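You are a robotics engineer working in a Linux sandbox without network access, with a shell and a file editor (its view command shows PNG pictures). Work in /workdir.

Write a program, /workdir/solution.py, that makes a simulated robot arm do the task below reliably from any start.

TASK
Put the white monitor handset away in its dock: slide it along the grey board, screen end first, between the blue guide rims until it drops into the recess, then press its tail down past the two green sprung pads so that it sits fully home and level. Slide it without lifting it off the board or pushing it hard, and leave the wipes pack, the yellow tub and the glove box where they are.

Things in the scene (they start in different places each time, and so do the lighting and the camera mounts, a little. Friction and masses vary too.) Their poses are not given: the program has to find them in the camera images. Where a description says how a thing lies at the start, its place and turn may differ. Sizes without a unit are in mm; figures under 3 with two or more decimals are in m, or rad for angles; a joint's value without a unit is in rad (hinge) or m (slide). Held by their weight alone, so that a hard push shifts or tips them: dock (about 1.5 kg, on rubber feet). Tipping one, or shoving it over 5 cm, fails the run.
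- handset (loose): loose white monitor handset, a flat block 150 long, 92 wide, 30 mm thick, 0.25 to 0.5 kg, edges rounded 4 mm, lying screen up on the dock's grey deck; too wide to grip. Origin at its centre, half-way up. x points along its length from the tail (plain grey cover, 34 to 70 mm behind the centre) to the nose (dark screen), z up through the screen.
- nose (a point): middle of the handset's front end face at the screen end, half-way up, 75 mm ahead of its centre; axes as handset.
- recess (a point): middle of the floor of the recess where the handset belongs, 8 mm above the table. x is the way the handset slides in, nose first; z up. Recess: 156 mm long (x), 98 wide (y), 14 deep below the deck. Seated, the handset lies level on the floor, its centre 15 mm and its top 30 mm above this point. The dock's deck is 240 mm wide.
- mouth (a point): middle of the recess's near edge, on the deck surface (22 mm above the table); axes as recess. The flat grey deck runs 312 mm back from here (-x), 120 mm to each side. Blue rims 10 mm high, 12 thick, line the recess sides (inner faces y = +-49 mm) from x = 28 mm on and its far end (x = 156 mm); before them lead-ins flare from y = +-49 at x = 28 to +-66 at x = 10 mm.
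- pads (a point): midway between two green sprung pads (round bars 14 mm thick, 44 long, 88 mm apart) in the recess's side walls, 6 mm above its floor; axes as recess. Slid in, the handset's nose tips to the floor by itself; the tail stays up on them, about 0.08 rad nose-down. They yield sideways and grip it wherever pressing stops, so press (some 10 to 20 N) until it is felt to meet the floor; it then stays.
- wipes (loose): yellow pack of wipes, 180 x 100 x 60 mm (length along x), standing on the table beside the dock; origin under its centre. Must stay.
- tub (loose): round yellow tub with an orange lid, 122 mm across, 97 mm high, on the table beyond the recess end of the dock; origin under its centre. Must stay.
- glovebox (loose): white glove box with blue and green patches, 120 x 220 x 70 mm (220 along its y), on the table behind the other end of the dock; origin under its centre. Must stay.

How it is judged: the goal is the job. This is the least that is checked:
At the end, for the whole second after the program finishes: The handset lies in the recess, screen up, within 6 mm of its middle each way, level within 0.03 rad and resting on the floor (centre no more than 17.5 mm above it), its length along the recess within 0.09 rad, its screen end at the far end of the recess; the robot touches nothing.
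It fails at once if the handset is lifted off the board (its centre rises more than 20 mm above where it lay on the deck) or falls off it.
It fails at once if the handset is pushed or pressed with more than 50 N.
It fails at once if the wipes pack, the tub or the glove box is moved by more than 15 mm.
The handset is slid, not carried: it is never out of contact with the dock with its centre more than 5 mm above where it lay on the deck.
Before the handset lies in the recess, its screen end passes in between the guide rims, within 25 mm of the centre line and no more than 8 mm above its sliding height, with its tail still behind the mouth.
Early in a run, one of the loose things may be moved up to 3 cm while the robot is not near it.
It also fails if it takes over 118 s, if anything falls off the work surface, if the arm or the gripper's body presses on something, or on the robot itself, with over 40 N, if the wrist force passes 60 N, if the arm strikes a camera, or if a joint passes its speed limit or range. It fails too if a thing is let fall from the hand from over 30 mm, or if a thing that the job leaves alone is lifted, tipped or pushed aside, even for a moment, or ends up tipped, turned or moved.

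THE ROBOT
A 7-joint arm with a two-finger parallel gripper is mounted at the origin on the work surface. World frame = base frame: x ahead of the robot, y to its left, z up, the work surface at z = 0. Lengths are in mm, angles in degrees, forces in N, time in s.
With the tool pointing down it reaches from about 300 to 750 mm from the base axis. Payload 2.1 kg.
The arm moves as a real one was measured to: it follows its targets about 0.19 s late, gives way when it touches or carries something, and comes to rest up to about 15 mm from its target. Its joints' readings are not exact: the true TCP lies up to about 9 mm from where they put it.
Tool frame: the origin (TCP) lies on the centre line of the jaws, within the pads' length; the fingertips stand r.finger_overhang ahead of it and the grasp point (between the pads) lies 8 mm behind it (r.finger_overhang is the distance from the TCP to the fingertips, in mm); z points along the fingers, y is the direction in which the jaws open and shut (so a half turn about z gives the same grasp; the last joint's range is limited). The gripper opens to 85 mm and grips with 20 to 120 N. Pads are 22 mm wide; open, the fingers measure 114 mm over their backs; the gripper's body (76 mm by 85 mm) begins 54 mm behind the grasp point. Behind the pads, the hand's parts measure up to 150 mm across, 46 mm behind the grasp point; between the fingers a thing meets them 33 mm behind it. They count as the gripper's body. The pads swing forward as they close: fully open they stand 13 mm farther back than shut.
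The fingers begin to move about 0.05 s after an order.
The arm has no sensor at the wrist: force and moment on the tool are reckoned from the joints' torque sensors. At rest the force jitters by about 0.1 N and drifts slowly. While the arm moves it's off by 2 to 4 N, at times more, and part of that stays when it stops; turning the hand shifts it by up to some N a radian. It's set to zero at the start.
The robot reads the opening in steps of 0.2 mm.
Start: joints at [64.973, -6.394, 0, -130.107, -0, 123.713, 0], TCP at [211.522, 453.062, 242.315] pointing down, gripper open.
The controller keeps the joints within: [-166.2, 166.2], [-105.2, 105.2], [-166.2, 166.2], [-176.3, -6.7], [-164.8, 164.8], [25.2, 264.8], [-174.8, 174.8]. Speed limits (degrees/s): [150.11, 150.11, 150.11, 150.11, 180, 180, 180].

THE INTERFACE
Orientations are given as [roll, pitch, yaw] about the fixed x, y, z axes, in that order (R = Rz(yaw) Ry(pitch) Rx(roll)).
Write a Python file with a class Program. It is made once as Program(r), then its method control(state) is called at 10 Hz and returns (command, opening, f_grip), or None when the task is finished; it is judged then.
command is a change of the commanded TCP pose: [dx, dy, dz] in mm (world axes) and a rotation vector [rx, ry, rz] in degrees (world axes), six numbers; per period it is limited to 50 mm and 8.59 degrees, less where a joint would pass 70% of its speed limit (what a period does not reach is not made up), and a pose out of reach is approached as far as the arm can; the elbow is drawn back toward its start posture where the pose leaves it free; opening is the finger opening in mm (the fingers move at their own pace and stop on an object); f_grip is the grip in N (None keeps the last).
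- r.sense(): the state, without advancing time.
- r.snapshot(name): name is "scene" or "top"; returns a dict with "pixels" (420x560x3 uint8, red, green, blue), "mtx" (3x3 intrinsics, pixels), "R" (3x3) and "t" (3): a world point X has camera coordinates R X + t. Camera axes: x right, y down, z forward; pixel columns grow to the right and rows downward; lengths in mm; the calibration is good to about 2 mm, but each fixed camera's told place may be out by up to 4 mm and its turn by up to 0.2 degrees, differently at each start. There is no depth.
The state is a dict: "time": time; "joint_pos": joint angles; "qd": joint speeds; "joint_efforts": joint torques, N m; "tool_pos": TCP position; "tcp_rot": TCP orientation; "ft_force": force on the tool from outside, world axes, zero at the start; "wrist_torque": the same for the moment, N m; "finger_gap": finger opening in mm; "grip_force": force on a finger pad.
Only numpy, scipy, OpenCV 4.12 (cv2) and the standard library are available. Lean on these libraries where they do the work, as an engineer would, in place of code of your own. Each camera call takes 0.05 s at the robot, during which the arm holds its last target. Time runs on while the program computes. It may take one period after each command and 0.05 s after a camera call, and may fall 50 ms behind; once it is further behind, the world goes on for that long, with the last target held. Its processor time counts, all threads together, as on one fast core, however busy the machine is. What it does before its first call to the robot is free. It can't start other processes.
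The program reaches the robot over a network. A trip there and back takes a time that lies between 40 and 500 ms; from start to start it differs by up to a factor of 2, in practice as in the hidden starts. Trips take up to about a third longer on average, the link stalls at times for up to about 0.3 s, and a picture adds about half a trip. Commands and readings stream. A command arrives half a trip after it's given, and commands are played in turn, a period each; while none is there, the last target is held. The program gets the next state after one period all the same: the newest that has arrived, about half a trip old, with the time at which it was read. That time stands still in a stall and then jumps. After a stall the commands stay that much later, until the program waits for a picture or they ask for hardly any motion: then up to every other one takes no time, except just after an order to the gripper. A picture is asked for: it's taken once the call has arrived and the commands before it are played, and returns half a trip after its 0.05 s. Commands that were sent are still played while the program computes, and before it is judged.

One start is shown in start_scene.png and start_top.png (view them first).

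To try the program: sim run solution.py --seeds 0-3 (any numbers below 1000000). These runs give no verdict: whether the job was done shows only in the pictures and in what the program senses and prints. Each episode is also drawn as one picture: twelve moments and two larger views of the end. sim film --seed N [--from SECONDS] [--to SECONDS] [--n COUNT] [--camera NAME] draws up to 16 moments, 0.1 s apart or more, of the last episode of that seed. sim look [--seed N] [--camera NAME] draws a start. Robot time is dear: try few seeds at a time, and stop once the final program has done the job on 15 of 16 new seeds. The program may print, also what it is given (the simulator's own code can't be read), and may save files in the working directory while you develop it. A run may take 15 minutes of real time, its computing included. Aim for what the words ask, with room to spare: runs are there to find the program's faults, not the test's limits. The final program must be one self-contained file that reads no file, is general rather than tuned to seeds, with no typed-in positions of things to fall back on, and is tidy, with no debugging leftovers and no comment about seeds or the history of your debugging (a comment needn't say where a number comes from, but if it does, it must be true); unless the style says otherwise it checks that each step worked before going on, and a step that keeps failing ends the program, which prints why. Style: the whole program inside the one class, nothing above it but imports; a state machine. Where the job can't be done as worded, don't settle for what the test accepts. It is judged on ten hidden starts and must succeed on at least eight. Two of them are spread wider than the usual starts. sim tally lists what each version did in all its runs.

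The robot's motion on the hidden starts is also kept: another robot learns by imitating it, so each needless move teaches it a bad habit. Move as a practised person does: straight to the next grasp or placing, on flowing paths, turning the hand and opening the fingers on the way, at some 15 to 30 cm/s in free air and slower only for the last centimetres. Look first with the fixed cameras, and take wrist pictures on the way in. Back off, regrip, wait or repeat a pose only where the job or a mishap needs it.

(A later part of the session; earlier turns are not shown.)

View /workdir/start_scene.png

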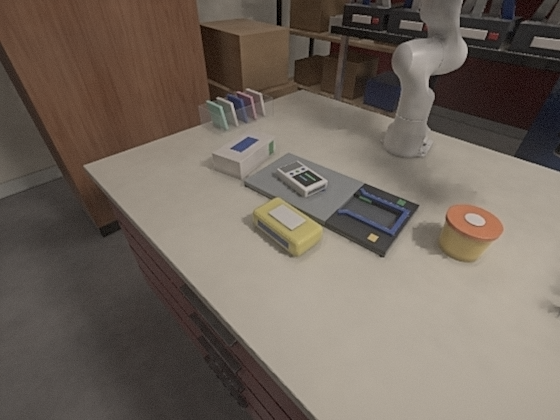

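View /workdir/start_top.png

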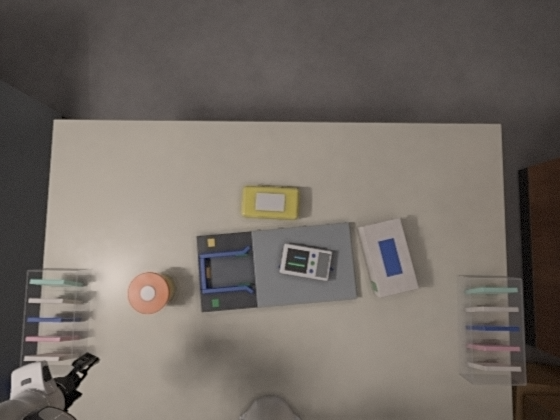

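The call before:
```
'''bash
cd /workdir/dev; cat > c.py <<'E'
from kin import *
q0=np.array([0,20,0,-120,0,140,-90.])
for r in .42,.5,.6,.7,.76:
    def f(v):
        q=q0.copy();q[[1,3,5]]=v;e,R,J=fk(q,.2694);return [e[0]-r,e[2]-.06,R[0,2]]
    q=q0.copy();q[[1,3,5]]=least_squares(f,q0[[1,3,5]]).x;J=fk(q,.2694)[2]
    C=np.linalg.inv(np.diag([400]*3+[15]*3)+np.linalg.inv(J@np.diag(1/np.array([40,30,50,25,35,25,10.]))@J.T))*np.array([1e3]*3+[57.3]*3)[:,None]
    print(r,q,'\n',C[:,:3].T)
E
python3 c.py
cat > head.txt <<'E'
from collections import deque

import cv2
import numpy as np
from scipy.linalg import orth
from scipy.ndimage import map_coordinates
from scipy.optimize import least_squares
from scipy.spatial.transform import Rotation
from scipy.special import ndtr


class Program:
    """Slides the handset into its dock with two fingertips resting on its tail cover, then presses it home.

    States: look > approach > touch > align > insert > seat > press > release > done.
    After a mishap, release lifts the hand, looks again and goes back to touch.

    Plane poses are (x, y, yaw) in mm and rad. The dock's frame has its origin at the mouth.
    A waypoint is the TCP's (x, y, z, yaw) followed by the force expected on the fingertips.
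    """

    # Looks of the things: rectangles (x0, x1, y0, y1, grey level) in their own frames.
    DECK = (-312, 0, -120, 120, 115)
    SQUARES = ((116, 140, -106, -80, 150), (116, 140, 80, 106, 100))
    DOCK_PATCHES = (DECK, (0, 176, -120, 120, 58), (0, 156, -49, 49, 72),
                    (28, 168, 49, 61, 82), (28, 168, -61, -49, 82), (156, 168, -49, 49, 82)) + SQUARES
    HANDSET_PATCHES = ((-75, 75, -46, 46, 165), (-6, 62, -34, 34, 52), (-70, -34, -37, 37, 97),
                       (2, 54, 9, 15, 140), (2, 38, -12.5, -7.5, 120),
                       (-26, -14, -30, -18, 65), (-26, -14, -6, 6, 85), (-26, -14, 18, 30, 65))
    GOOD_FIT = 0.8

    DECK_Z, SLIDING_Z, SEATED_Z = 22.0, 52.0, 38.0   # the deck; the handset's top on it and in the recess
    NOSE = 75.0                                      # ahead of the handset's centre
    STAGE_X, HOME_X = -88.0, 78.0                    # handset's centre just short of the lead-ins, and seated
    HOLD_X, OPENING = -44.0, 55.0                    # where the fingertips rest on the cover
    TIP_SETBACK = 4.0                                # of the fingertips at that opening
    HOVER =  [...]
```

```text
0.42 [   0.       2.777    0.    -152.728    0.     155.505  -90.   ] 
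 [[ 1.711  0.     0.512  0.    -0.158  0.   ]
 [ 0.     1.822 -0.     0.023  0.     0.082]
 [ 0.512 -0.     1.357 -0.    -0.107  0.   ]]
0.5 [   0.      12.863    0.    -137.573    0.     150.437  -90.   ] 
 [[ 1.679  0.     0.458  0.    -0.163  0.   ]
 [ 0.     2.004 -0.     0.041  0.     0.073]
 [ 0.458 -0.     1.59  -0.    -0.099  0.   ]]
0.6 [   0.      25.677    0.    -116.483    0.     142.16   -90.   ] 
 [[ 1.601  0.     0.413  0.    -0.174  0.   ]
 [ 0.     2.131 -0.     0.056  0.     0.063]
 [ 0.413 -0.     1.806 -0.    -0.088  0.   ]]
0.7 [  0.     40.579   0.    -90.466   0.    131.046 -90.   ] 
 [[ 1.46   0.     0.387  0.    -0.193  0.   ]
 [ 0.     2.196 -0.     0.065 -0.     0.056]
 [ 0.387 -0.     1.96  -0.    -0.077  0.   ]]
0.76 [  0.     52.657   0.    -68.75    0.    121.407 -90.   ] 
 [[ 1.314 -0.     0.379  0.    -0.209  0.   ]
 [-0.     2.213 -0.     0.069 -0.     0.053]
 [ 0.379 -0.     2.033 -0.    -0.072  0.   ]]
seed 9: ran (51.3 s, 0.11 s of it while the program computed)
  peaks (forces smoothed over 0.04 s; joint_speed as a share of its limit): {'wrist_N': 36.56, 'joint_speed': 0.32}
  printed:
      dock [663.5  78.2] 96.6 0.91
      t=0.2 look handset [-150.9   31.3] 16.5 0.99 
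      dock [655.   79.2] 96.5 0.89
      t=4.0 approach handset [-150.9   30. ] 16.8 0.94 
      t=7.3 align handset [-92.8   4.1] 8.9 0.95 expected [-93.1  -4.9] 0.9
      t=8.4 align handset [-86.1  -1.8] 2.3 0.95 expected [-88.8  -2.2] 1.3
    Lifting the hand: the handset stopped short of the recess's end
      t=15.4 release handset [36.  7.] 2.8 0.91 expected [ 63.7 -13.8] -0.1
    Lifting the hand: the handset was not felt to meet the floor
      pressed h=5.9 F=[ -5.  -11.6  32.1] lag=5
      t=24.2 release handset [37.8  5.3] 4.8 0.92 expected [60.9 -3.6] 1.2
    Lifting the hand: the handset was not felt to meet the floor
      pressed h=5.5 F=[ -5.3 -11.3  32. ] lag=5
      t=32.7 release handset [37.9  5.1] 4.8 0.92 expected [60.8  1.2] 2.5
    Lifting the hand: the handset was not felt to meet the floor
      pressed h=5.4 F=[ -4.2 -12.   32.3] lag=5
      t=41.4 release handset [38.3  4.7] 5.0 0.92 expected [58.9  1.3] 2.5
    Lifting the hand: the handset was not felt to meet the floor
      pressed h=5.3 F=[ -4.  -13.6  32.6] lag=5
    Stopping: putting the handset home keeps failing
      log /workdir/dev/logs/0.pkl
seed 9 drawn, picture: /workdir/pics/film_5_9.png
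1 run
touch     3.7 z106.1  tilt [1.2 0.1] F [ 0.0 -0.0  0.0] cop -17 trim [ 7.7 -1.2  0.0  0.0 -1.1  0.0]
touch     4.2 z 78.3  tilt [ 0.8 -0.5] F [-0.8  0.9 -0.3] cop -39 trim [ 7.7 -1.2  0.0  0.0 -1.1  0.0]
touch     4.4 z 79.6  tilt [ 0.2 -0.4] F [-0.4  1.1 -0.1] cop -43 trim [ 7.7 -1.2  0.0  0.0 -1.1  0.0]
touch     4.6 z 77.9  tilt [-0.4 -0.6] F [-1.8  0.6  1.4] cop -16 trim [ 7.7 -1.2  0.0  0.0 -1.1  0.0]
touch     4.8 z 69.6  tilt [-0.4 -0.7] F [-0.4  0.0  0.6] cop 38 trim [ 7.7 -1.2  0.0  0.0 -1.1  0.0]
touch     5.0 z 60.5  tilt [-0.3 -0.7] F [-1.2  0.7  0.7] cop -13 trim [ 7.7 -1.2  0.0  0.0 -1.1  0.0]
touch     5.2 z 59.0  tilt [-0.3 -0.7] F [0.8 4.0 9.9] cop 26 trim [ 7.7 -1.2  0.0  0.0 -1.1  0.0]
align     5.4 z 58.6 [-150.9   30.0   16.8   14.0] tilt [-0.2 -0.7] F [ 1.2  6.3 16.4] cop 31 trim [ 7.7 -1.2  0.0  0.0 -1.1  0.0]
align     5.6 z 58.4 [-150.9   30.0   16.7   13.7] tilt [-0.2 -0.7] F [ 1.5  7.2 20.8] cop 27 trim [ 7.9 -1.7  3.3 -0.1 -1.1 -0.0]
align     5.8 z 58.3 [-150.5   29.8   16.7   13.7] tilt [-0.1 -0.6] F [-2.1  8.3 20.2] cop 21 trim [ 7.9 -2.0  5.4 -0.3 -1.1 -0.0]
align     6.0 z 58.4 [-148.3   27.6   16.2   13.8] tilt [ 0.0 -0.4] F [-4.0  3.4 13.2] cop 20 trim [ 7.9 -2.0  4.2 -0.3 -1.2 -0.0]
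align     6.2 z 58.4 [-140.8   20.3   13.9   13.8] tilt [-0.2 -0.3] F [-7.0  2.6 11.5] cop 21 trim [ 7.7 -1.9  2.8 -0.4 -1.2 -0.0]
align     6.4 z 58.5 [-132.6   13.4   11.4   13.8] tilt [-0.4 -0.2] F [-6.1  1.9 12.5] cop 32 trim [ 7.2 -1.7  1.5 -0.5 -1.1 -0.0]
align     6.6 z 58.4 [-121.9    6.9    8.6   13.8] tilt [-0.4 -0.1] F [-6.9  1.3 14.1] cop 43 trim [ 6.6 -1.6  0.8 -0.5 -1.1  0.0]
align     6.8 z 58.3 [-111.9    2.5    6.0   13.7] tilt [-0.4 -0.1] F [-7.0  2.2 13.7] cop 18 trim [ 6.0 -1.5  0.0 -0.5 -1.0  0.0]
align     7.0 z 58.3 [-92.8   4.1   8.9  13.5] tilt [-0.4  0.0] F [-6.9  1.7 17.0] cop 6 trim [ 5.3 -1.4 -0.6 -0.6 -0.9  0.0]
align     7.5 z 58.1 [-92.4   3.9   8.7  13.4] tilt [-0.3  0.2] F [-6.8  2.2 17.6] cop 20 trim [ 4.3 -1.6 -0.1 -0.5 -0.9  0.1]
align     7.7 z 58.2 [-92.5   3.8   8.8  13.5] tilt [-0.3  0.2] F [-5.8  2.3 16.3] cop 26 trim [ 3.8 -1.8  0.2 -0.5 -0.8  0.1]
align     7.9 z 58.1 [-91.7   3.1   7.9  13.5] tilt [-0.3  0.2] F [-5.2  1.8 16.5] cop 25 trim [ 3.8 -1.8  0.2 -0.5 -0.7  0.0]
insert    8.1 z 58.0 [-86.1  -1.8   2.3  13.4] tilt [-0.3  0.1] F [-3.7  3.2 18.3] cop 3 trim [ 3.6 -1.9  0.7 -0.4 -0.7 -0.0]
insert    8.6 z 58.0 [-86.0  -2.1   1.9  13.4] tilt [-0.3  0.1] F [-3.5  3.1 18.5] cop -9 trim [ 3.4 -2.1  1.6 -0.4 -0.6  0.3]
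insert    8.8 z 58.1 [-85.8  -2.1   2.1  13.4] tilt [-0.3  0.2] F [-5.5  3.8 17.3] cop -6 trim [ 3.3 -2.2  2.2 -0.4 -0.6  0.4]
insert    9.0 z 58.1 [-84.6  -2.2   2.4  13.5] tilt [-0.3  0.4] F [-7.9  1.3 13.6] cop -10 trim [ 3.2 -2.2  1.7 -0.3 -0.5  0.4]
insert    9.2 z 58.0 [-73.9  -4.2   2.6  13.4] tilt [-0.3  0.2] F [-8.7  0.8 16.7] cop 16 trim [ 2.9 -2.3  1.8 -0.3 -0.4  0.4]
insert    9.4 z 57.9 [-59.8  -6.8   2.2  13.3] tilt [-0.3  0.0] F [-8.5  0.8 16.3] cop 5 trim [ 2.1 -2.5  1.8 -0.3 -0.4  0.4]
insert    9.6 z 57.9 [-50.2  -8.6   1.6  13.3] tilt [-0.3  0.4] F [-12.8   2.1  16.6] cop -9 trim [ 0.9 -2.8  2.0 -0.2 -0.3  0.3]
insert    9.8 z 57.9 [-47.1  -9.4   0.8  13.3] tilt [-0.4  1.0] F [-16.8   1.3  17.0] cop 1 trim [-0.5 -3.0  2.4 -0.1 -0.3  0.4]
insert   10.0 z 58.0 [-42.8  -8.8   0.5  13.3] tilt [-0.4  1.4] F [-17.7   0.8  14.7] cop 0 trim [-1.2 -3.2  2.1  0.2 -0.2  0.4]
insert   10.2 z 58.0 [-26.8  -8.6   0.4  13.3] tilt [-0.4  1.4] F [-17.1   0.3  16.2] cop 9 trim [-1.2 -3.2  2.2  0.5 -0.1  0.4]
insert   10.4 z 57.9 [-9.5 -8.4  0.5 13.3] tilt [-0.4  1.1] F [-16.5  -0.0  16.0] cop 7 trim [-1.2 -3.2  2.1  0.7 -0.0  0.4]
insert   10.6 z 57.9 [ 4.1 -8.7  0.3 13.3] tilt [-0.4  1.0] F [-19.0   0.6  15.3] cop -7 trim [-1.2 -3.2  1.9  0.9  0.0  0.4]
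insert   10.8 z 57.9 [17.4 -9.3 -0.1 13.3] tilt [-0.4  0.7] F [-17.5  -0.2  16.3] cop 3 trim [-1.2 -3.2  2.0  1.1  0.1  0.4]
seat     11.0 z 57.9 [ 31.8 -10.0  -0.3  13.2] tilt [-0.4  0.5] F [-18.2  -0.2  14.9] cop -7 trim [-1.2 -3.2  1.7  1.2  0.2  0.4]
seat     11.2 z 57.8 [ 44.5 -10.2  -0.4  13.2] tilt [-0.4  0.3] F [-17.6  -0.3  16.6] cop -7 trim [-1.2 -3.2  1.7  1.2  0.2  0.4]
seat     11.4 z 57.8 [ 46.9 -10.2  -0.4  13.2] tilt [-0.4  0.3] F [-17.1  -0.4  16.5] cop -6 trim [-1.2 -3.2  1.7  1.2  0.2  0.4]
seat     11.6 z 57.8 [ 46.9 -10.2  -0.4  13.2] tilt [-0.4  0.3] F [-17.3  -0.4  16.4] cop -7 trim [-1.2 -3.2  1.7  1.2  0.2  0.4]
seat     11.8 z 57.8 [ 47.0 -10.2  -0.4  13.2] tilt [-0.4  0.3] F [-17.9  -0.4  16.4] cop -9 trim [-1.2 -3.2  1.7  1.2  0.2  0.4]
seat     12.0 z 57.8 [ 47.1 -10.3  -0.5  13.2] tilt [-0.4  0.3] F [-19.2  -0.4  16.1] cop -11 trim [-1.2 -3.2  1.7  1.2  0.2  0.4]
seat     12.2 z 57.8 [ 47.2 -10.3  -0.5  13.2] tilt [-0.4  0.4] F [-19.6  -0.7  16.2] cop -4 trim [-1.2 -3.2  1.7  1.2  0.2  0.4]
seat     12.4 z 57.8 [ 47.3 -10.3  -0.5  13.2] tilt [-0.4  0.5] F [-19.7  -0.7  16.5] cop -2 trim [-1.2 -3.2  1.7  1.2  0.2  0.4]
seat     12.6 z 57.8 [ 51.5 -10.2  -0.4  13.2] tilt [-0.4  0.4] F [-18.4  -0.4  16.3] cop -6 trim [-1.2 -3.2  1.7  1.2  0.2  0.4]
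seat     12.8 z 57.8 [ 56.0 -10.1  -0.4  13.2] tilt [-0.4  0.3] F [-18.9   0.6  15.9] cop -27 trim [-1.2 -3.2  1.7  1.2  0.2  0.4]
seat     13.0 z 57.8 [ 57.8 -10.1  -0.4  13.2] tilt [-0.4  0.3] F [-19.4  -0.2  16.4] cop -11 trim [-1.2 -3.2  1.7  1.2  0.2  0.4]
seat     13.2 z 57.8 [ 59.1 -10.1  -0.5  13.2] tilt [-0.4  0.3] F [-19.8  -0.0  15.8] cop -18 trim [-1.2 -3.2  1.7  1.2  0.2  0.4]
seat     13.4 z 57.8 [ 61.1 -10.1  -0.5  13.2] tilt [-0.4  0.3] F [-18.9   0.4  15.8] cop -30 trim [-1.2 -3.2  1.7  1.2  0.2  0.4]
seat     13.6 z 57.8 [ 63.4 -10.1  -0.5  13.2] tilt [-0.4  0.3] F [-18.3   0.2  15.2] cop -30 trim [-1.2 -3.2  1.7  1.2  0.2  0.4]
seat     13.8 z 57.8 [ 65.6 -10.0  -0.5  13.2] tilt [-0.4  0.2] F [-19.1  -0.5  15.6] cop -14 trim [-1.2 -3.2  1.7  1.2  0.2  0.4]
seat     14.0 z 57.8 [ 67.4 -10.0  -0.5  13.2] tilt [-0.4  0.2] F [-18.7  -0.4  15.3] cop -19 trim [-1.2 -3.2  1.7  1.2  0.2  0.4]
release  14.2 z 57.8 [69.5 -9.9 -0.5 13.2] tilt [-0.4  0.2] F [-16.8  -0.6  15.2] cop -14 trim [-1.2 -3.2  1.7  1.2  0.2  0.4]
release  14.4 z 57.9 [73.8 -9.8 -0.5 13.3] tilt [-0.4  0.1] F [-16.6  -1.8  13.2] cop 4 trim [-1.2 -3.2  1.7  1.2  0.2  0.4]
release  14.6 z 58.2 [ 72.9 -10.0  -0.5  13.6] tilt [-0.4  0.1] F [-7.0 -1.0  7.2] cop 16 trim [-1.2 -3.2  1.7  1.2  0.2  0.4]
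release  14.8 z 58.5 [70.7 -9.9 -0.1 13.9] tilt [-0.4 -0.3] F [-0.1  1.1  3.7] cop -8 trim [-1.2 -3.2  1.7  1.2  0.2  0.4]
release  15.0 z 59.9 [ 65.4 -10.6  -0.1  15.3] tilt [-0.4 -0.5] F [-1.7  0.3 -0.5] cop 15 trim [-1.2 -3.2  1.7  1.2  0.2  0.4]
touch    15.5 z113.8 [ 63.9 -13.7  -0.1  69.1] tilt [-0.8 -0.6] F [-2.0  0.2 -0.3] cop 30 trim [-5.0  0.2  1.7  0.7  0.8  0.4]
touch    15.7 z113.3 [ 64.1 -12.3  -0.1  68.7] tilt [-0.6 -0.6] F [-1.4 -1.1 -0.7] cop 101 trim [-5.0  0.2  1.7  0.7  0.8  0.4]
touch    15.9 z112.1 [66.1 -9.0  0.6 67.5] tilt [-0.0 -0.6] F [-0.8 -0.4 -0.7] cop 54 trim [-5.0  0.2  1.7  0.7  0.8  0.4]
touch    16.1 z109.7 [62.0 -4.9  2.8 65.1] tilt [ 0.2 -0.6] F [ 0.1  0.6 -1.2] cop -21 trim [-5.0  0.2  1.7  0.7  0.8  0.4]
touch    16.3 z107.2 [53.9  0.3  5.1 62.6] tilt [ 0.6 -0.6] F [-0.7  0.2 -0.7] cop 8 trim [-5.0  0.2  1.7  0.7  0.8  0.4]
touch    16.5 z105.4 [45.8  7.6  7.8 60.8] tilt [ 1.0 -0.8] F [-1.5 -0.0 -0.9] cop 14 trim [-5.0  0.2  1.7  0.7  0.8  0.4]
touch    16.7 z100.9 [40.5 14.8  9.7 56.3] tilt [ 1.6 -0.9] F [-1.3 -0.1  0.2] cop 34 trim [-5.0  0.2  1.7  0.7  0.8  0.4]
touch    16.9 z 94.4 [38.4 19.5 10.6 49.8] tilt [ 1.7 -1.0] F [-1.0 -0.8  0.1] cop 76 trim [-5.0  0.2  1.7  0.7  0.8  0.4]
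touch    17.1 z 87.5 [38.2 23.2 11.0 42.9] tilt [ 1.7 -1.0] F [-1.3  0.0 -0.9] cop 13 trim [-5.0  0.2  1.7  0.7  0.8  0.4]
touch    17.3 z 78.6 [38.1 24.5 11.2 34.0] tilt [ 1.7 -1.0] F [-1.3  0.5 -0.3] cop -10 trim [-5.0  0.2  1.7  0.7  0.8  0.4]
touch    17.5 z 68.0 [38.0 24.9 11.3 23.4] tilt [ 1.7 -1.0] F [-1.0  0.2  0.7] cop 21 trim [-5.0  0.2  1.7  0.7  0.8  0.4]
touch    17.7 z 59.1 [38.0 24.6 11.3 14.5] tilt [ 1.6 -1.0] F [-0.1  3.5  9.2] cop 10 trim [-5.0  0.2  1.7  0.7  0.8  0.4]
touch    17.9 z 59.1 [37.9 24.4 11.3 14.5] tilt [ 1.6 -1.0] F [-0.1  2.6  8.7] cop -13 trim [-5.0  0.2  1.7  0.7  0.8  0.4]
insert   18.1 z 58.9 [36.0  7.0  2.8  7.5] tilt [ 1.6 -1.0] F [-0.2  3.2 12.9] cop -15 trim [-5.0  0.2  1.7  0.7  0.8  0.4]
insert   18.3 z 58.7 [36.0  7.1  2.9  7.3] tilt [ 1.6 -1.0] F [-0.2  3.9 17.1] cop -16 trim [-5.0  0.2  3.8  0.6  0.5  0.4]
insert   18.5 z 58.4 [36.2  7.1  2.9  7.1] tilt [ 1.5 -1.0] F [-2.5  5.4 20.9] cop -13 trim [-5.0  0.2  5.7  0.4  0.2  0.4]
insert   18.7 z 58.5 [36.8  6.8  2.9  7.2] tilt [ 1.3 -1.0] F [-5.9  4.7 17.7] cop -13 trim [-5.0  0.2  6.8  0.3 -0.1  0.4]
insert   18.9 z 58.4 [40.8  4.5  2.4  7.1] tilt [ 0.9 -0.6] F [-11.8   4.0  14.2] cop -35 trim [-5.0  0.2  6.2  0.2 -0.4  0.4]
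seat     19.1 z 58.3 [49.3  2.5  1.6  7.0] tilt [ 0.6 -0.2] F [-14.0   2.0  13.4] cop -19 trim [-5.0  0.2  5.3  0.1 -0.5  0.4]
press    19.3 z 58.1 [60.5  0.9  1.1  6.8] tilt [ 0.3 -0.0] F [-13.6   0.7  13.2] cop -5 trim [-5.0  0.2  5.3  0.1 -0.5  0.4]
press    19.5 z 58.0 [62.0  0.6  1.0  6.7] tilt [0.2 0.2] F [-13.2   2.7  15.2] cop -24 trim [-5.0  0.2  5.3  0.1 -0.5  0.4]
press    19.7 z 57.9 [61.9  0.7  1.0  6.6] tilt [0.2 0.2] F [-12.3   3.1  17.1] cop -25 trim [-5.0  0.2  5.3  0.1 -0.5  0.4]
press    19.9 z 57.9 [61.9  0.7  1.0  6.5] tilt [0.2 0.2] F [-11.5   3.3  18.4] cop -25 trim [-5.0  0.2  5.3  0.1 -0.5  0.4]
press    20.1 z 57.9 [61.8  0.7  1.0  6.5] tilt [0.2 0.2] F [-11.2   3.5  18.8] cop -27 trim [-5.0  0.2  5.3  0.1 -0.5  0.4]
press    20.3 z 57.9 [61.8  0.7  1.0  6.5] tilt [0.2 0.2] F [-11.2   3.5  18.8] cop -27 trim [-5.0  0.2  5.3  0.1 -0.5  0.4]
press    20.5 z 57.8 [61.8  0.7  1.0  6.5] tilt [0.2 0.2] F [-11.2   3.5  19.0] cop -27 trim [-5.0  0.2  5.3  0.1 -0.5  0.4]
press    20.7 z 57.8 [61.8  0.7  1.0  6.5] tilt [0.2 0.2] F [-11.2   3.5  19.8] cop -25 trim [-5.0  0.2  5.3  0.1 -0.5  0.4]
press    20.9 z 57.7 [61.8  0.7  1.0  6.4] tilt [0.2 0.2] F [-11.3   3.6  21.0] cop -24 trim [-5.0  0.2  5.3  0.1 -0.5  0.4]
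press    21.1 z 57.7 [61.8  0.8  1.0  6.4] tilt [0.2 0.2] F [-11.2   4.0  22.0] cop -26 trim [-5.0  0.2  5.3  0.1 -0.5  0.4]
press    21.3 z 57.6 [61.8  0.8  1.0  6.3] tilt [0.2 0.2] F [-11.2   4.3  23.2] cop -27 trim [-5.0  0.2  5.3  0.1 -0.5  0.4]
press    21.5 z 57.6 [61.8  0.8  1.0  6.3] tilt [0.2 0.2] F [-11.1   4.5  24.2] cop -26 trim [-5.0  0.2  5.3  0.1 -0.5  0.4]
press    21.7 z 57.5 [61.8  0.8  1.0  6.2] tilt [0.2 0.2] F [-11.0   4.8  25.3] cop -27 trim [-5.0  0.2  5.3  0.1 -0.5  0.4]
press    21.9 z 57.5 [61.8  0.8  1.0  6.2] tilt [0.2 0.2] F [-10.9   5.0  26.3] cop -27 trim [-5.0  0.2  5.3  0.1 -0.5  0.4]
press    22.1 z 57.4 [61.8  0.9  1.0  6.1] tilt [0.2 0.2] F [-10.9   5.2  27.5] cop -26 trim [-5.0  0.2  5.3  0.1 -0.5  0.4]
press    22.3 z 57.4 [61.8  0.9  1.0  6.1] tilt [0.2 0.2] F [-10.9   5.5  28.6] cop -27 trim [-5.0  0.2  5.3  0.1 -0.5  0.4]
press    22.5 z 57.3 [61.8  0.9  1.0  6.0] tilt [0.2 0.3] F [-10.9   5.7  29.8] cop -26 trim [-5.0  0.2  5.3  0.1 -0.5  0.4]
press    22.7 z 57.3 [61.8  0.9  1.0  6.0] tilt [0.2 0.3] F [-10.9   5.9  30.8] cop -26 trim [-5.0  0.2  5.3  0.1 -0.5  0.4]
release  22.9 z 57.2 [61.8  0.9  1.0  5.9] tilt [0.2 0.3] F [-10.9   6.3  32.1] cop -27 trim [-5.0  0.2  5.3  0.1 -0.5  0.4]
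release  23.1 z 57.2 [61.8  0.9  1.0  5.9] tilt [0.2 0.3] F [-11.0   6.6  33.3] cop -28 trim [-5.0  0.2  5.3  0.1 -0.5  0.4]
release  23.3 z 57.7 [61.6  0.7  1.0  6.4] tilt [0.2 0.3] F [-7.3  5.5 22.3] cop -26 trim [-5.0  0.2  5.3  0.1 -0.5  0.4]
release  23.5 z 58.5 [61.1  0.5  0.9  7.2] tilt [0.1 0.3] F [-3.4  0.2  4.2] cop -2 trim [-5.0  0.2  5.3  0.1 -0.5  0.4]
release  23.7 z 59.0 [60.9  1.2  1.2  7.7] tilt [0.1 0.3] F [-1.0  0.2 -1.8] cop -0 trim [-5.0  0.2  5.3  0.1 -0.5  0.4]
touch    23.9 z 70.1 [60.9 -3.6  1.2 61.1] tilt [-0.7  0.3] F [ 0.0 -0.0  0.0] cop -9 trim [-8.8  0.5  5.3  0.2  0.6  0.4]
touch    24.4 z117.5 [60.9 -2.1  1.2 66.2] tilt [-1.3  0.3] F [ 0.5 -0.6 -0.4] cop 71 trim [-8.8  0.5  5.3  0.2  0.6  0.4]
touch    24.6 z114.7 [60.7  2.7  1.4 63.4] tilt [-0.5  0.3] F [-0.5 -0.6 -0.2] cop 82 trim [-8.8  0.5  5.3  0.2  0.6  0.4]
touch    24.8 z114.2 [59.0  4.8  2.2 62.9] tilt [-0.2  0.3] F [ 0.8  0.4 -0.3] cop 9 trim [-8.8  0.5  5.3  0.2  0.6  0.4]
touch    25.0 z114.2 [49.3  5.7  3.5 62.8] tilt [-0.1  0.3] F [ 0.8  0.6 -1.3] cop -15 trim [-8.8  0.5  5.3  0.2  0.6  0.4]
touch    25.2 z111.6 [40.1  7.2  4.4 60.2] tilt [0.1 0.3] F [ 0.6 -0.1  0.5] cop 44 trim [-8.8  0.5  5.3  0.2  0.6  0.4]
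touch    25.4 z102.2 [38.0 10.7  4.9 50.9] tilt [0.9 0.3] F [-0.8  0.0 -0.4] cop 19 trim [-8.8  0.5  5.3  0.2  0.6  0.4]
touch    25.6 z 91.6 [38.0 13.1  5.1 40.3] tilt [1.5 0.2] F [0.7 0.6 0.3] cop -2 trim [-8.8  0.5  5.3  0.2  0.6  0.4]
touch    25.8 z 81.3 [38.0 13.0  5.1 30.0] tilt [1.6 0.2] F [ 0.0  0.9 -0.5] cop -31 trim [-8.8  0.5  5.3  0.2  0.6  0.4]
touch    26.0 z 71.1 [38.1 12.8  5.2 19.7] tilt [1.6 0.2] F [ 0.7  0.5 -0.3] cop -5 trim [-8.8  0.5  5.3  0.2  0.6  0.4]
touch    26.2 z 61.2 [38.1 12.8  5.2  9.9] tilt [1.6 0.2] F [0.7 0.4 0.1] cop 4 trim [-8.8  0.5  5.3  0.2  0.6  0.4]
touch    26.4 z 59.2 [37.9 12.3  5.2  7.8] tilt [1.5 0.2] F [1.0 2.4 6.2] cop -16 trim [-8.8  0.5  5.3  0.2  0.6  0.4]
insert   26.6 z 59.0 [37.8  5.3  4.8  7.2] tilt [1.6 0.2] F [ 1.0  3.2 10.1] cop -25 trim [-8.8  0.5  5.3  0.2  0.6  0.4]
insert   26.8 z 58.8 [37.8  5.4  4.8  7.0] tilt [1.6 0.2] F [ 1.0  4.0 14.9] cop -25 trim [-8.8  0.5  6.5  0.3  0.3  0.4]
insert   27.0 z 58.4 [38.1  5.5  4.8  6.7] tilt [1.3 0.2] F [-1.4  4.7 19.4] cop -28 trim [-8.8  0.5  7.8  0.4  0.0  0.4]
insert   27.2 z 58.3 [38.4  5.5  4.8  6.5] tilt [0.9 0.2] F [-5.3  6.0 18.9] cop -31 trim [-8.8  0.5  8.8  0.5 -0.1  0.4]
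insert   27.4 z 58.4 [39.5  4.9  4.4  6.6] tilt [0.9 0.2] F [-12.0   3.6  15.6] cop -8 trim [-8.8  0.5  9.0  0.6 -0.3  0.4]
seat     27.6 z 58.3 [47.6  3.2  3.3  6.6] tilt [0.6 0.2] F [-11.7   1.6  12.4] cop -24 trim [-8.8  0.5  7.9  0.6 -0.4  0.4]
press    27.8 z 58.1 [60.3  1.8  2.6  6.3] tilt [0.2 0.3] F [-13.4   1.5  12.8] cop -30 trim [-8.8  0.5  7.9  0.6 -0.4  0.4]
press    28.0 z 58.0 [61.3  1.5  2.4  6.2] tilt [0.2 0.3] F [-12.5   3.4  15.8] cop -39 trim [-8.8  0.5  7.9  0.6 -0.4  0.4]
press    28.2 z 57.9 [61.2  1.6  2.4  6.2] tilt [0.2 0.3] F [-11.9   3.7  17.4] cop -37 trim [-8.8  0.5  7.9  0.6 -0.4  0.4]
press    28.4 z 57.9 [61.2  1.6  2.4  6.1] tilt [0.2 0.3] F [-11.1   3.9  19.2] cop -33 trim [-8.8  0.5  7.9  0.6 -0.4  0.4]
press    28.6 z 57.8 [61.2  1.6  2.4  6.1] tilt [0.2 0.3] F [-10.7   4.1  19.5] cop -33 trim [-8.8  0.5  7.9  0.6 -0.4  0.4]
press    28.8 z 57.8 [61.2  1.6  2.4  6.1] tilt [0.2 0.3] F [-10.8   4.1  19.6] cop -33 trim [-8.8  0.5  7.9  0.6 -0.4  0.4]
press    29.0 z 57.8 [61.2  1.6  2.4  6.1] tilt [0.2 0.3] F [-10.8   4.1  19.7] cop -34 trim [-8.8  0.5  7.9  0.6 -0.4  0.4]
press    29.2 z 57.8 [61.2  1.6  2.4  6.0] tilt [0.2 0.3] F [-10.8   4.2  20.7] cop -32 trim [-8.8  0.5  7.9  0.6 -0.4  0.4]
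press    29.4 z 57.7 [61.2  1.6  2.4  6.0] tilt [0.2 0.3] F [-10.7   4.3  21.6] cop -33 trim [-8.8  0.5  7.9  0.6 -0.4  0.4]
press    29.6 z 57.7 [61.2  1.7  2.4  5.9] tilt [0.2 0.3] F [-10.9   4.5  22.7] cop -31 trim [-8.8  0.5  7.9  0.6 -0.4  0.4]
press    29.8 z 57.6 [61.2  1.7  2.4  5.9] tilt [0.2 0.3] F [-10.8   4.7  23.6] cop -33 trim [-8.8  0.5  7.9  0.6 -0.4  0.4]
press    30.0 z 57.6 [61.2  1.7  2.4  5.8] tilt [0.2 0.3] F [-10.8   4.8  24.5] cop -32 trim [-8.8  0.5  7.9  0.6 -0.4  0.4]
press    30.2 z 57.5 [61.2  1.7  2.4  5.8] tilt [0.2 0.3] F [-10.7   5.0  25.5] cop -32 trim [-8.8  0.5  7.9  0.6 -0.4  0.4]
press    30.4 z 57.5 [61.2  1.7  2.4  5.7] tilt [0.1 0.3] F [-10.7   5.1  26.3] cop -32 trim [-8.8  0.5  7.9  0.6 -0.4  0.4]
press    30.6 z 57.5 [61.2  1.7  2.4  5.7] tilt [0.1 0.3] F [-10.7   5.2  27.2] cop -31 trim [-8.8  0.5  7.9  0.6 -0.4  0.4]
press    30.8 z 57.4 [61.2  1.8  2.4  5.7] tilt [0.1 0.3] F [-10.7   5.5  28.3] cop -31 trim [-8.8  0.5  7.9  0.6 -0.4  0.4]
press    31.0 z 57.4 [61.2  1.8  2.4  5.6] tilt [0.2 0.3] F [-10.6   5.7  29.4] cop -31 trim [-8.8  0.5  7.9  0.6 -0.4  0.4]
press    31.2 z 57.3 [61.2  1.8  2.4  5.5] tilt [0.2 0.3] F [-10.6   6.0  30.7] cop -31 trim [-8.8  0.5  7.9  0.6 -0.4  0.4]
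release  31.4 z 57.3 [61.2  1.8  2.4  5.5] tilt [0.2 0.3] F [-10.7   6.5  32.0] cop -32 trim [-8.8  0.5  7.9  0.6 -0.4  0.4]
release  31.6 z 57.2 [61.2  1.8  2.4  5.5] tilt [0.2 0.3] F [-10.6   6.8  33.1] cop -32 trim [-8.8  0.5  7.9  0.6 -0.4  0.4]
release  31.8 z 57.7 [60.9  1.6  2.3  6.0] tilt [0.1 0.3] F [-7.4  5.1 21.5] cop -37 trim [-8.8  0.5  7.9  0.6 -0.4  0.4]
release  32.0 z 58.5 [60.4  1.6  2.3  6.7] tilt [-0.1  0.3] F [-2.4 -0.6  2.4] cop -18 trim [-8.8  0.5  7.9  0.6 -0.4  0.4]
release  32.2 z 59.3 [60.6  4.9  2.5  7.5] tilt [0.1 0.2] F [ 0.6  0.4 -1.6] cop 7 trim [-8.8  0.5  7.9  0.6 -0.4  0.4]
touch    32.4 z 72.5 [60.8  1.2  2.5 63.5] tilt [-0.7  0.1] F [ 0.0 -0.0  0.0] cop -7 trim [-9.4  0.7  7.9  0.6  0.6  0.4]
touch    32.9 z120.4 [60.8  2.3  2.5 68.6] tilt [-1.3  0.1] F [-1.1 -0.6 -1.5] cop 39 trim [-9.4  0.7  7.9  0.6  0.6  0.4]
touch    33.1 z117.9 [60.7  6.9  2.5 66.1] tilt [-0.5  0.1] F [-1.4  0.0 -0.7] cop 19 trim [-9.4  0.7  7.9  0.6  0.6  0.4]
touch    33.3 z117.7 [57.9  8.7  3.1 65.9] tilt [-0.2  0.1] F [ 0.3 -0.1 -2.4] cop 0 trim [-9.4  0.7  7.9  0.6  0.6  0.4]
touch    33.5 z119.3 [49.0  7.3  3.8 67.5] tilt [-0.2  0.1] F [ 0.2 -0.3 -0.1] cop 36 trim [-9.4  0.7  7.9  0.6  0.6  0.4]
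touch    33.7 z116.0 [41.3  5.4  4.3 64.2] tilt [-0.1  0.1] F [0.8 0.2 0.2] cop 3 trim [-9.4  0.7  7.9  0.6  0.6  0.4]
touch    33.9 z106.1 [38.4  6.4  4.6 54.3] tilt [0.6 0.0] F [-0.1  0.9  0.3] cop -36 trim [-9.4  0.7  7.9  0.6  0.6  0.4]
touch    34.1 z 96.3 [38.3  8.2  4.7 44.5] tilt [ 1.4 -0.1] F [-0.8 -0.3 -0.9] cop 15 trim [-9.4  0.7  7.9  0.6  0.6  0.4]
touch    34.3 z 87.8 [38.3  8.4  4.8 36.0] tilt [ 1.5 -0.1] F [-0.6 -0.2 -0.1] cop 21 trim [-9.4  0.7  7.9  0.6  0.6  0.4]
touch    34.5 z 78.2 [38.1  8.2  4.8 26.5] tilt [ 1.6 -0.1] F [-0.0 -0.6 -0.7] cop 39 trim [-9.4  0.7  7.9  0.6  0.6  0.4]
touch    34.7 z 67.9 [38.1  8.0  4.8 16.1] tilt [ 1.6 -0.1] F [-0.3 -0.6 -0.5] cop 40 trim [-9.4  0.7  7.9  0.6  0.6  0.4]
touch    34.9 z 59.1 [38.0  8.2  4.8  7.3] tilt [ 1.6 -0.1] F [-0.5  6.8 18.3] cop -4 trim [-9.4  0.7  7.9  0.6  0.6  0.4]
touch    35.1 z 59.2 [37.9  7.7  4.8  7.4] tilt [ 1.6 -0.1] F [-0.2  1.6  6.2] cop 18 trim [-9.4  0.7  7.9  0.6  0.6  0.4]
insert   35.3 z 58.9 [37.9  5.1  4.8  7.2] tilt [ 1.6 -0.1] F [-0.3  2.7 10.6] cop -8 trim [-9.4  0.7  7.9  0.6  0.6  0.4]
insert   35.5 z 58.8 [37.9  5.2  4.8  7.0] tilt [ 1.6 -0.1] F [-0.2  3.3 13.6] cop -13 trim [-9.4  0.7  8.1  0.6  0.3  0.4]
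insert   35.7 z 58.5 [38.2  5.4  4.8  6.7] tilt [ 1.3 -0.1] F [-2.6  2.6 16.3] cop -18 trim [-9.4  0.7  7.8  0.7  0.0  0.4]
insert   35.9 z 58.3 [38.6  5.3  4.9  6.5] tilt [ 0.8 -0.1] F [-6.2  5.1 16.6] cop -35 trim [-9.4  0.7  8.1  0.7 -0.2  0.4]
insert   36.1 z 58.4 [39.7  4.7  4.4  6.6] tilt [ 0.8 -0.0] F [-13.1   3.3  13.3] cop -21 trim [-9.4  0.7  7.3  0.7 -0.3  0.4]
seat     36.3 z 58.2 [48.5  2.8  3.2  6.5] tilt [ 0.5 -0.0] F [-12.4   2.5  14.2] cop -37 trim [-9.4  0.7  6.3  0.7 -0.4  0.4]
press    36.5 z 58.1 [55.9  1.8  2.7  6.3] tilt [0.2 0.0] F [-13.2   2.5  14.0] cop -50 trim [-9.4  0.7  6.3  0.7 -0.4  0.4]
press    36.7 z 57.9 [59.9  1.1  2.2  6.2] tilt [0.1 0.1] F [-13.1   3.0  16.4] cop -30 trim [-9.4  0.7  6.3  0.7 -0.4  0.4]
press    36.9 z 57.8 [59.9  1.1  2.2  6.1] tilt [0.1 0.1] F [-12.8   3.1  17.6] cop -28 trim [-9.4  0.7  6.3  0.7 -0.4  0.4]
press    37.1 z 57.8 [59.8  1.1  2.2  6.0] tilt [0.1 0.1] F [-11.9   3.4  19.4] cop -28 trim [-9.4  0.7  6.3  0.7 -0.4  0.4]
press    37.3 z 57.7 [59.8  1.2  2.2  6.0] tilt [0.1 0.1] F [-11.3   3.7  20.7] cop -28 trim [-9.4  0.7  6.3  0.7 -0.4  0.4]
press    37.5 z 57.7 [59.8  1.2  2.2  6.0] tilt [0.1 0.1] F [-11.3   3.6  20.6] cop -26 trim [-9.4  0.7  6.3  0.7 -0.4  0.4]
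press    37.7 z 57.7 [59.8  1.2  2.2  6.0] tilt [0.1 0.1] F [-11.2   3.7  20.7] cop -27 trim [-9.4  0.7  6.3  0.7 -0.4  0.4]
press    37.9 z 57.7 [59.8  1.2  2.2  5.9] tilt [0.1 0.1] F [-11.4   3.7  21.8] cop -26 trim [-9.4  0.7  6.3  0.7 -0.4  0.4]
press    38.1 z 57.6 [59.8  1.2  2.2  5.9] tilt [0.1 0.1] F [-11.4   3.8  22.7] cop -24 trim [-9.4  0.7  6.3  0.7 -0.4  0.4]
press    38.3 z 57.6 [59.8  1.2  2.2  5.8] tilt [0.1 0.1] F [-11.3   4.0  23.5] cop -25 trim [-9.4  0.7  6.3  0.7 -0.4  0.4]
press    38.5 z 57.5 [59.8  1.2  2.2  5.8] tilt [0.0 0.1] F [-11.4   4.1  24.4] cop -25 trim [-9.4  0.7  6.3  0.7 -0.4  0.4]
press    38.7 z 57.5 [59.8  1.3  2.2  5.7] tilt [0.0 0.1] F [-11.4   4.2  25.3] cop -25 trim [-9.4  0.7  6.3  0.7 -0.4  0.4]
press    38.9 z 57.4 [59.8  1.3  2.2  5.7] tilt [0.0 0.1] F [-11.4   4.3  26.2] cop -25 trim [-9.4  0.7  6.3  0.7 -0.4  0.4]
press    39.1 z 57.4 [59.8  1.3  2.2  5.6] tilt [0.0 0.1] F [-11.3   4.3  27.1] cop -23 trim [-9.4  0.7  6.3  0.7 -0.4  0.4]
press    39.3 z 57.4 [59.8  1.3  2.2  5.6] tilt [0.0 0.1] F [-11.4   4.3  27.9] cop -22 trim [-9.4  0.7  6.3  0.7 -0.4  0.4]
press    39.5 z 57.3 [59.8  1.3  2.2  5.6] tilt [0.0 0.1] F [-11.3   4.7  29.0] cop -24 trim [-9.4  0.7  6.3  0.7 -0.4  0.4]
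press    39.7 z 57.3 [59.8  1.3  2.2  5.5] tilt [0.0 0.1] F [-11.4   4.9  30.1] cop -24 trim [-9.4  0.7  6.3  0.7 -0.4  0.4]
press    39.9 z 57.2 [59.8  1.4  2.2  5.5] tilt [0.0 0.1] F [-11.4   5.2  31.1] cop -25 trim [-9.4  0.7  6.3  0.7 -0.4  0.4]
release  40.1 z 57.2 [59.8  1.4  2.2  5.4] tilt [0.0 0.1] F [-11.4   5.5  32.3] cop -25 trim [-9.4  0.7  6.3  0.7 -0.4  0.4]
release  40.3 z 57.1 [59.8  1.4  2.2  5.4] tilt [0.0 0.1] F [-11.5   5.8  33.5] cop -26 trim [-9.4  0.7  6.3  0.7 -0.4  0.4]
release  40.5 z 57.6 [59.5  1.2  2.2  5.8] tilt [-0.0  0.1] F [-8.2  4.0 23.1] cop -21 trim [-9.4  0.7  6.3  0.7 -0.4  0.4]
release  40.7 z 58.3 [59.0  1.1  2.2  6.6] tilt [-0.2  0.1] F [-3.8 -1.3  3.7] cop 3 trim [-9.4  0.7  6.3  0.7 -0.4  0.4]
release  40.9 z 58.9 [58.8  4.2  2.4  7.1] tilt [-0.0  0.1] F [-0.9 -0.6 -1.5] cop 42 trim [-9.4  0.7  6.3  0.7 -0.4  0.4]
touch    41.1 z 69.9 [58.9  1.3  2.5 61.7] tilt [-0.7  0.1] F [ 0.0 -0.0  0.0] cop 103 trim [-9.7  1.5  6.3  0.6  0.6  0.4]
touch    41.6 z118.7 [58.9  2.7  2.5 67.0] tilt [-1.3  0.1] F [-0.1  0.1 -1.3] cop 6 trim [-9.7  1.5  6.3  0.6  0.6  0.4]
touch    41.8 z116.2 [58.8  7.2  2.5 64.5] tilt [-0.5  0.1] F [ 0.1 -0.6 -0.9] cop 61 trim [-9.7  1.5  6.3  0.6  0.6  0.4]
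touch    42.0 z116.4 [57.4  8.7  3.1 64.7] tilt [-0.2  0.1] F [-0.2  0.2 -0.9] cop 5 trim [-9.7  1.5  6.3  0.6  0.6  0.4]
touch    42.2 z118.4 [49.9  6.3  3.8 66.6] tilt [-0.2  0.1] F [0.2 0.2 0.5] cop 21 trim [-9.7  1.5  6.3  0.6  0.6  0.4]
touch    42.4 z114.9 [42.3  3.3  4.4 63.1] tilt [-0.1  0.1] F [0.3 1.0 0.2] cop -38 trim [-9.7  1.5  6.3  0.6  0.6  0.4]
touch    42.6 z105.3 [39.2  3.4  4.7 53.5] tilt [0.5 0.0] F [-1.0  0.1 -0.5] cop 2 trim [-9.7  1.5  6.3  0.6  0.6  0.4]
touch    42.8 z 94.9 [39.1  5.2  4.9 43.2] tilt [ 1.3 -0.1] F [-0.5  0.0 -0.4] cop 7 trim [-9.7  1.5  6.3  0.6  0.6  0.4]
touch    43.0 z 85.8 [39.1  5.6  5.0 34.1] tilt [ 1.5 -0.1] F [-0.2 -0.7 -0.1] cop 53 trim [-9.7  1.5  6.3  0.6  0.6  0.4]
touch    43.2 z 76.6 [39.0  5.5  5.0 24.8] tilt [ 1.6 -0.1] F [-0.8  0.3 -0.9] cop -17 trim [-9.7  1.5  6.3  0.6  0.6  0.4]
touch    43.4 z 66.3 [38.9  5.3  5.0 14.5] tilt [ 1.6 -0.1] F [-0.9  0.1 -0.5] cop 2 trim [-9.7  1.5  6.3  0.6  0.6  0.4]
touch    43.6 z 59.4 [38.8  4.8  5.0  7.7] tilt [ 1.5 -0.1] F [-0.7 -0.3 -0.0] cop 25 trim [-9.7  1.5  6.3  0.6  0.6  0.4]
touch    43.8 z 59.1 [38.7  4.7  5.0  7.3] tilt [ 1.5 -0.1] F [-0.5  2.4  7.2] cop -15 trim [-9.7  1.5  6.3  0.6  0.6  0.4]
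insert   44.0 z 58.9 [38.3  4.8  5.0  7.0] tilt [ 1.6 -0.1] F [-0.7  2.9 11.2] cop -14 trim [-9.7  1.5  6.7  0.6  0.5  0.4]
insert   44.2 z 58.7 [38.3  4.9  5.0  6.8] tilt [ 1.6 -0.1] F [-1.5  3.4 15.2] cop -19 trim [-9.7  1.5  7.3  0.7  0.2  0.4]
insert   44.4 z 58.3 [38.7  5.1  5.1  6.4] tilt [ 0.9 -0.0] F [-5.6  3.2 17.1] cop -18 trim [-9.7  1.5  7.6  0.7 -0.0  0.4]
insert   44.6 z 58.3 [39.4  4.8  5.0  6.4] tilt [ 0.8 -0.0] F [-10.9   3.3  14.9] cop -13 trim [-9.7  1.5  7.6  0.7 -0.2  0.4]
insert   44.8 z 58.3 [42.8  3.5  3.9  6.5] tilt [ 0.6 -0.0] F [-12.1   1.1  12.8] cop -3 trim [-9.7  1.5  6.6  0.8 -0.3  0.4]
press    45.0 z 58.1 [55.6  1.7  2.9  6.2] tilt [0.3 0.0] F [-13.6   1.6  14.1] cop -30 trim [-9.7  1.5  6.2  0.8 -0.4  0.4]
press    45.2 z 57.9 [60.6  1.0  2.4  6.1] tilt [0.1 0.1] F [-14.7   3.0  16.5] cop -34 trim [-9.7  1.5  6.2  0.8 -0.4  0.4]
press    45.4 z 57.9 [60.5  1.0  2.4  6.0] tilt [0.1 0.1] F [-14.3   2.9  18.0] cop -26 trim [-9.7  1.5  6.2  0.8 -0.4  0.4]
press    45.6 z 57.8 [60.5  1.0  2.4  5.9] tilt [0.1 0.1] F [-13.6   3.3  19.7] cop -28 trim [-9.7  1.5  6.2  0.8 -0.4  0.4]
press    45.8 z 57.7 [60.4  1.0  2.4  5.9] tilt [0.1 0.1] F [-13.1   3.7  21.0] cop -27 trim [-9.7  1.5  6.2  0.8 -0.4  0.4]
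press    46.0 z 57.7 [60.4  1.0  2.4  5.9] tilt [0.1 0.1] F [-13.1   3.6  21.0] cop -26 trim [-9.7  1.5  6.2  0.8 -0.4  0.4]
press    46.2 z 57.7 [60.4  1.0  2.4  5.9] tilt [0.1 0.1] F [-13.0   3.6  21.0] cop -26 trim [-9.7  1.5  6.2  0.8 -0.4  0.4]
press    46.4 z 57.7 [60.4  1.0  2.4  5.8] tilt [0.1 0.1] F [-13.1   3.7  21.6] cop -28 trim [-9.7  1.5  6.2  0.8 -0.4  0.4]
press    46.6 z 57.6 [60.4  1.0  2.4  5.8] tilt [0.1 0.1] F [-13.1   3.9  22.6] cop -27 trim [-9.7  1.5  6.2  0.8 -0.4  0.4]
press    46.8 z 57.6 [60.4  1.0  2.4  5.7] tilt [0.1 0.1] F [-13.2   4.1  23.3] cop -29 trim [-9.7  1.5  6.2  0.8 -0.4  0.4]
press    47.0 z 57.6 [60.4  1.1  2.4  5.7] tilt [0.0 0.1] F [-13.1   4.2  24.3] cop -28 trim [-9.7  1.5  6.2  0.8 -0.4  0.4]
press    47.2 z 57.5 [60.4  1.1  2.4  5.7] tilt [0.0 0.1] F [-13.1   4.3  25.4] cop -27 trim [-9.7  1.5  6.2  0.8 -0.4  0.4]
press    47.4 z 57.5 [60.4  1.1  2.4  5.6] tilt [0.0 0.1] F [-13.1   4.3  26.3] cop -25 trim [-9.7  1.5  6.2  0.8 -0.4  0.4]
press    47.6 z 57.4 [60.4  1.1  2.4  5.6] tilt [0.0 0.1] F [-13.0   4.5  27.3] cop -25 trim [-9.7  1.5  6.2  0.8 -0.4  0.4]
press    47.8 z 57.4 [60.4  1.1  2.4  5.5] tilt [0.0 0.1] F [-13.0   4.6  28.1] cop -26 trim [-9.7  1.5  6.2  0.8 -0.4  0.4]
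press    48.0 z 57.3 [60.4  1.2  2.4  5.5] tilt [0.0 0.1] F [-13.1   4.7  29.0] cop -26 trim [-9.7  1.5  6.2  0.8 -0.4  0.4]
press    48.2 z 57.3 [60.4  1.2  2.4  5.4] tilt [0.0 0.1] F [-13.1   4.9  30.1] cop -25 trim [-9.7  1.5  6.2  0.8 -0.4  0.4]
press    48.4 z 57.2 [60.4  1.2  2.4  5.4] tilt [0.0 0.1] F [-13.1   5.3  31.4] cop -26 trim [-9.7  1.5  6.2  0.8 -0.4  0.4]
release  48.6 z 57.2 [60.4  1.2  2.4  5.3] tilt [0.0 0.1] F [-13.0   5.6  32.6] cop -26 trim [-9.7  1.5  6.2  0.8 -0.4  0.4]
release  48.8 z 57.1 [60.4  1.2  2.4  5.3] tilt [0.0 0.1] F [-13.1   5.9  33.6] cop -27 trim [-9.7  1.5  6.2  0.8 -0.4  0.4]
release  49.0 z 57.6 [60.1  1.0  2.3  5.8] tilt [-0.0  0.1] F [-9.8  4.4 22.3] cop -31 trim [-9.7  1.5  6.2  0.8 -0.4  0.4]
release  49.2 z 58.4 [59.6  1.0  2.3  6.5] tilt [-0.2  0.1] F [-4.6 -1.0  3.5] cop -11 trim [-9.7  1.5  6.2  0.8 -0.4  0.4]
release  49.4 z 59.0 [59.7  4.2  2.6  7.1] tilt [-0.0  0.0] F [-0.5  0.5 -1.5] cop -17 trim [-9.7  1.5  6.2  0.8 -0.4  0.4]
done     49.6 z 70.8 [60.1  1.3  2.6 61.5] tilt [-0.7  0.0] F [-1.8  0.9  0.1] cop -12 trim [-9.7  1.5  6.2  0.8 -0.4  0.4]
```

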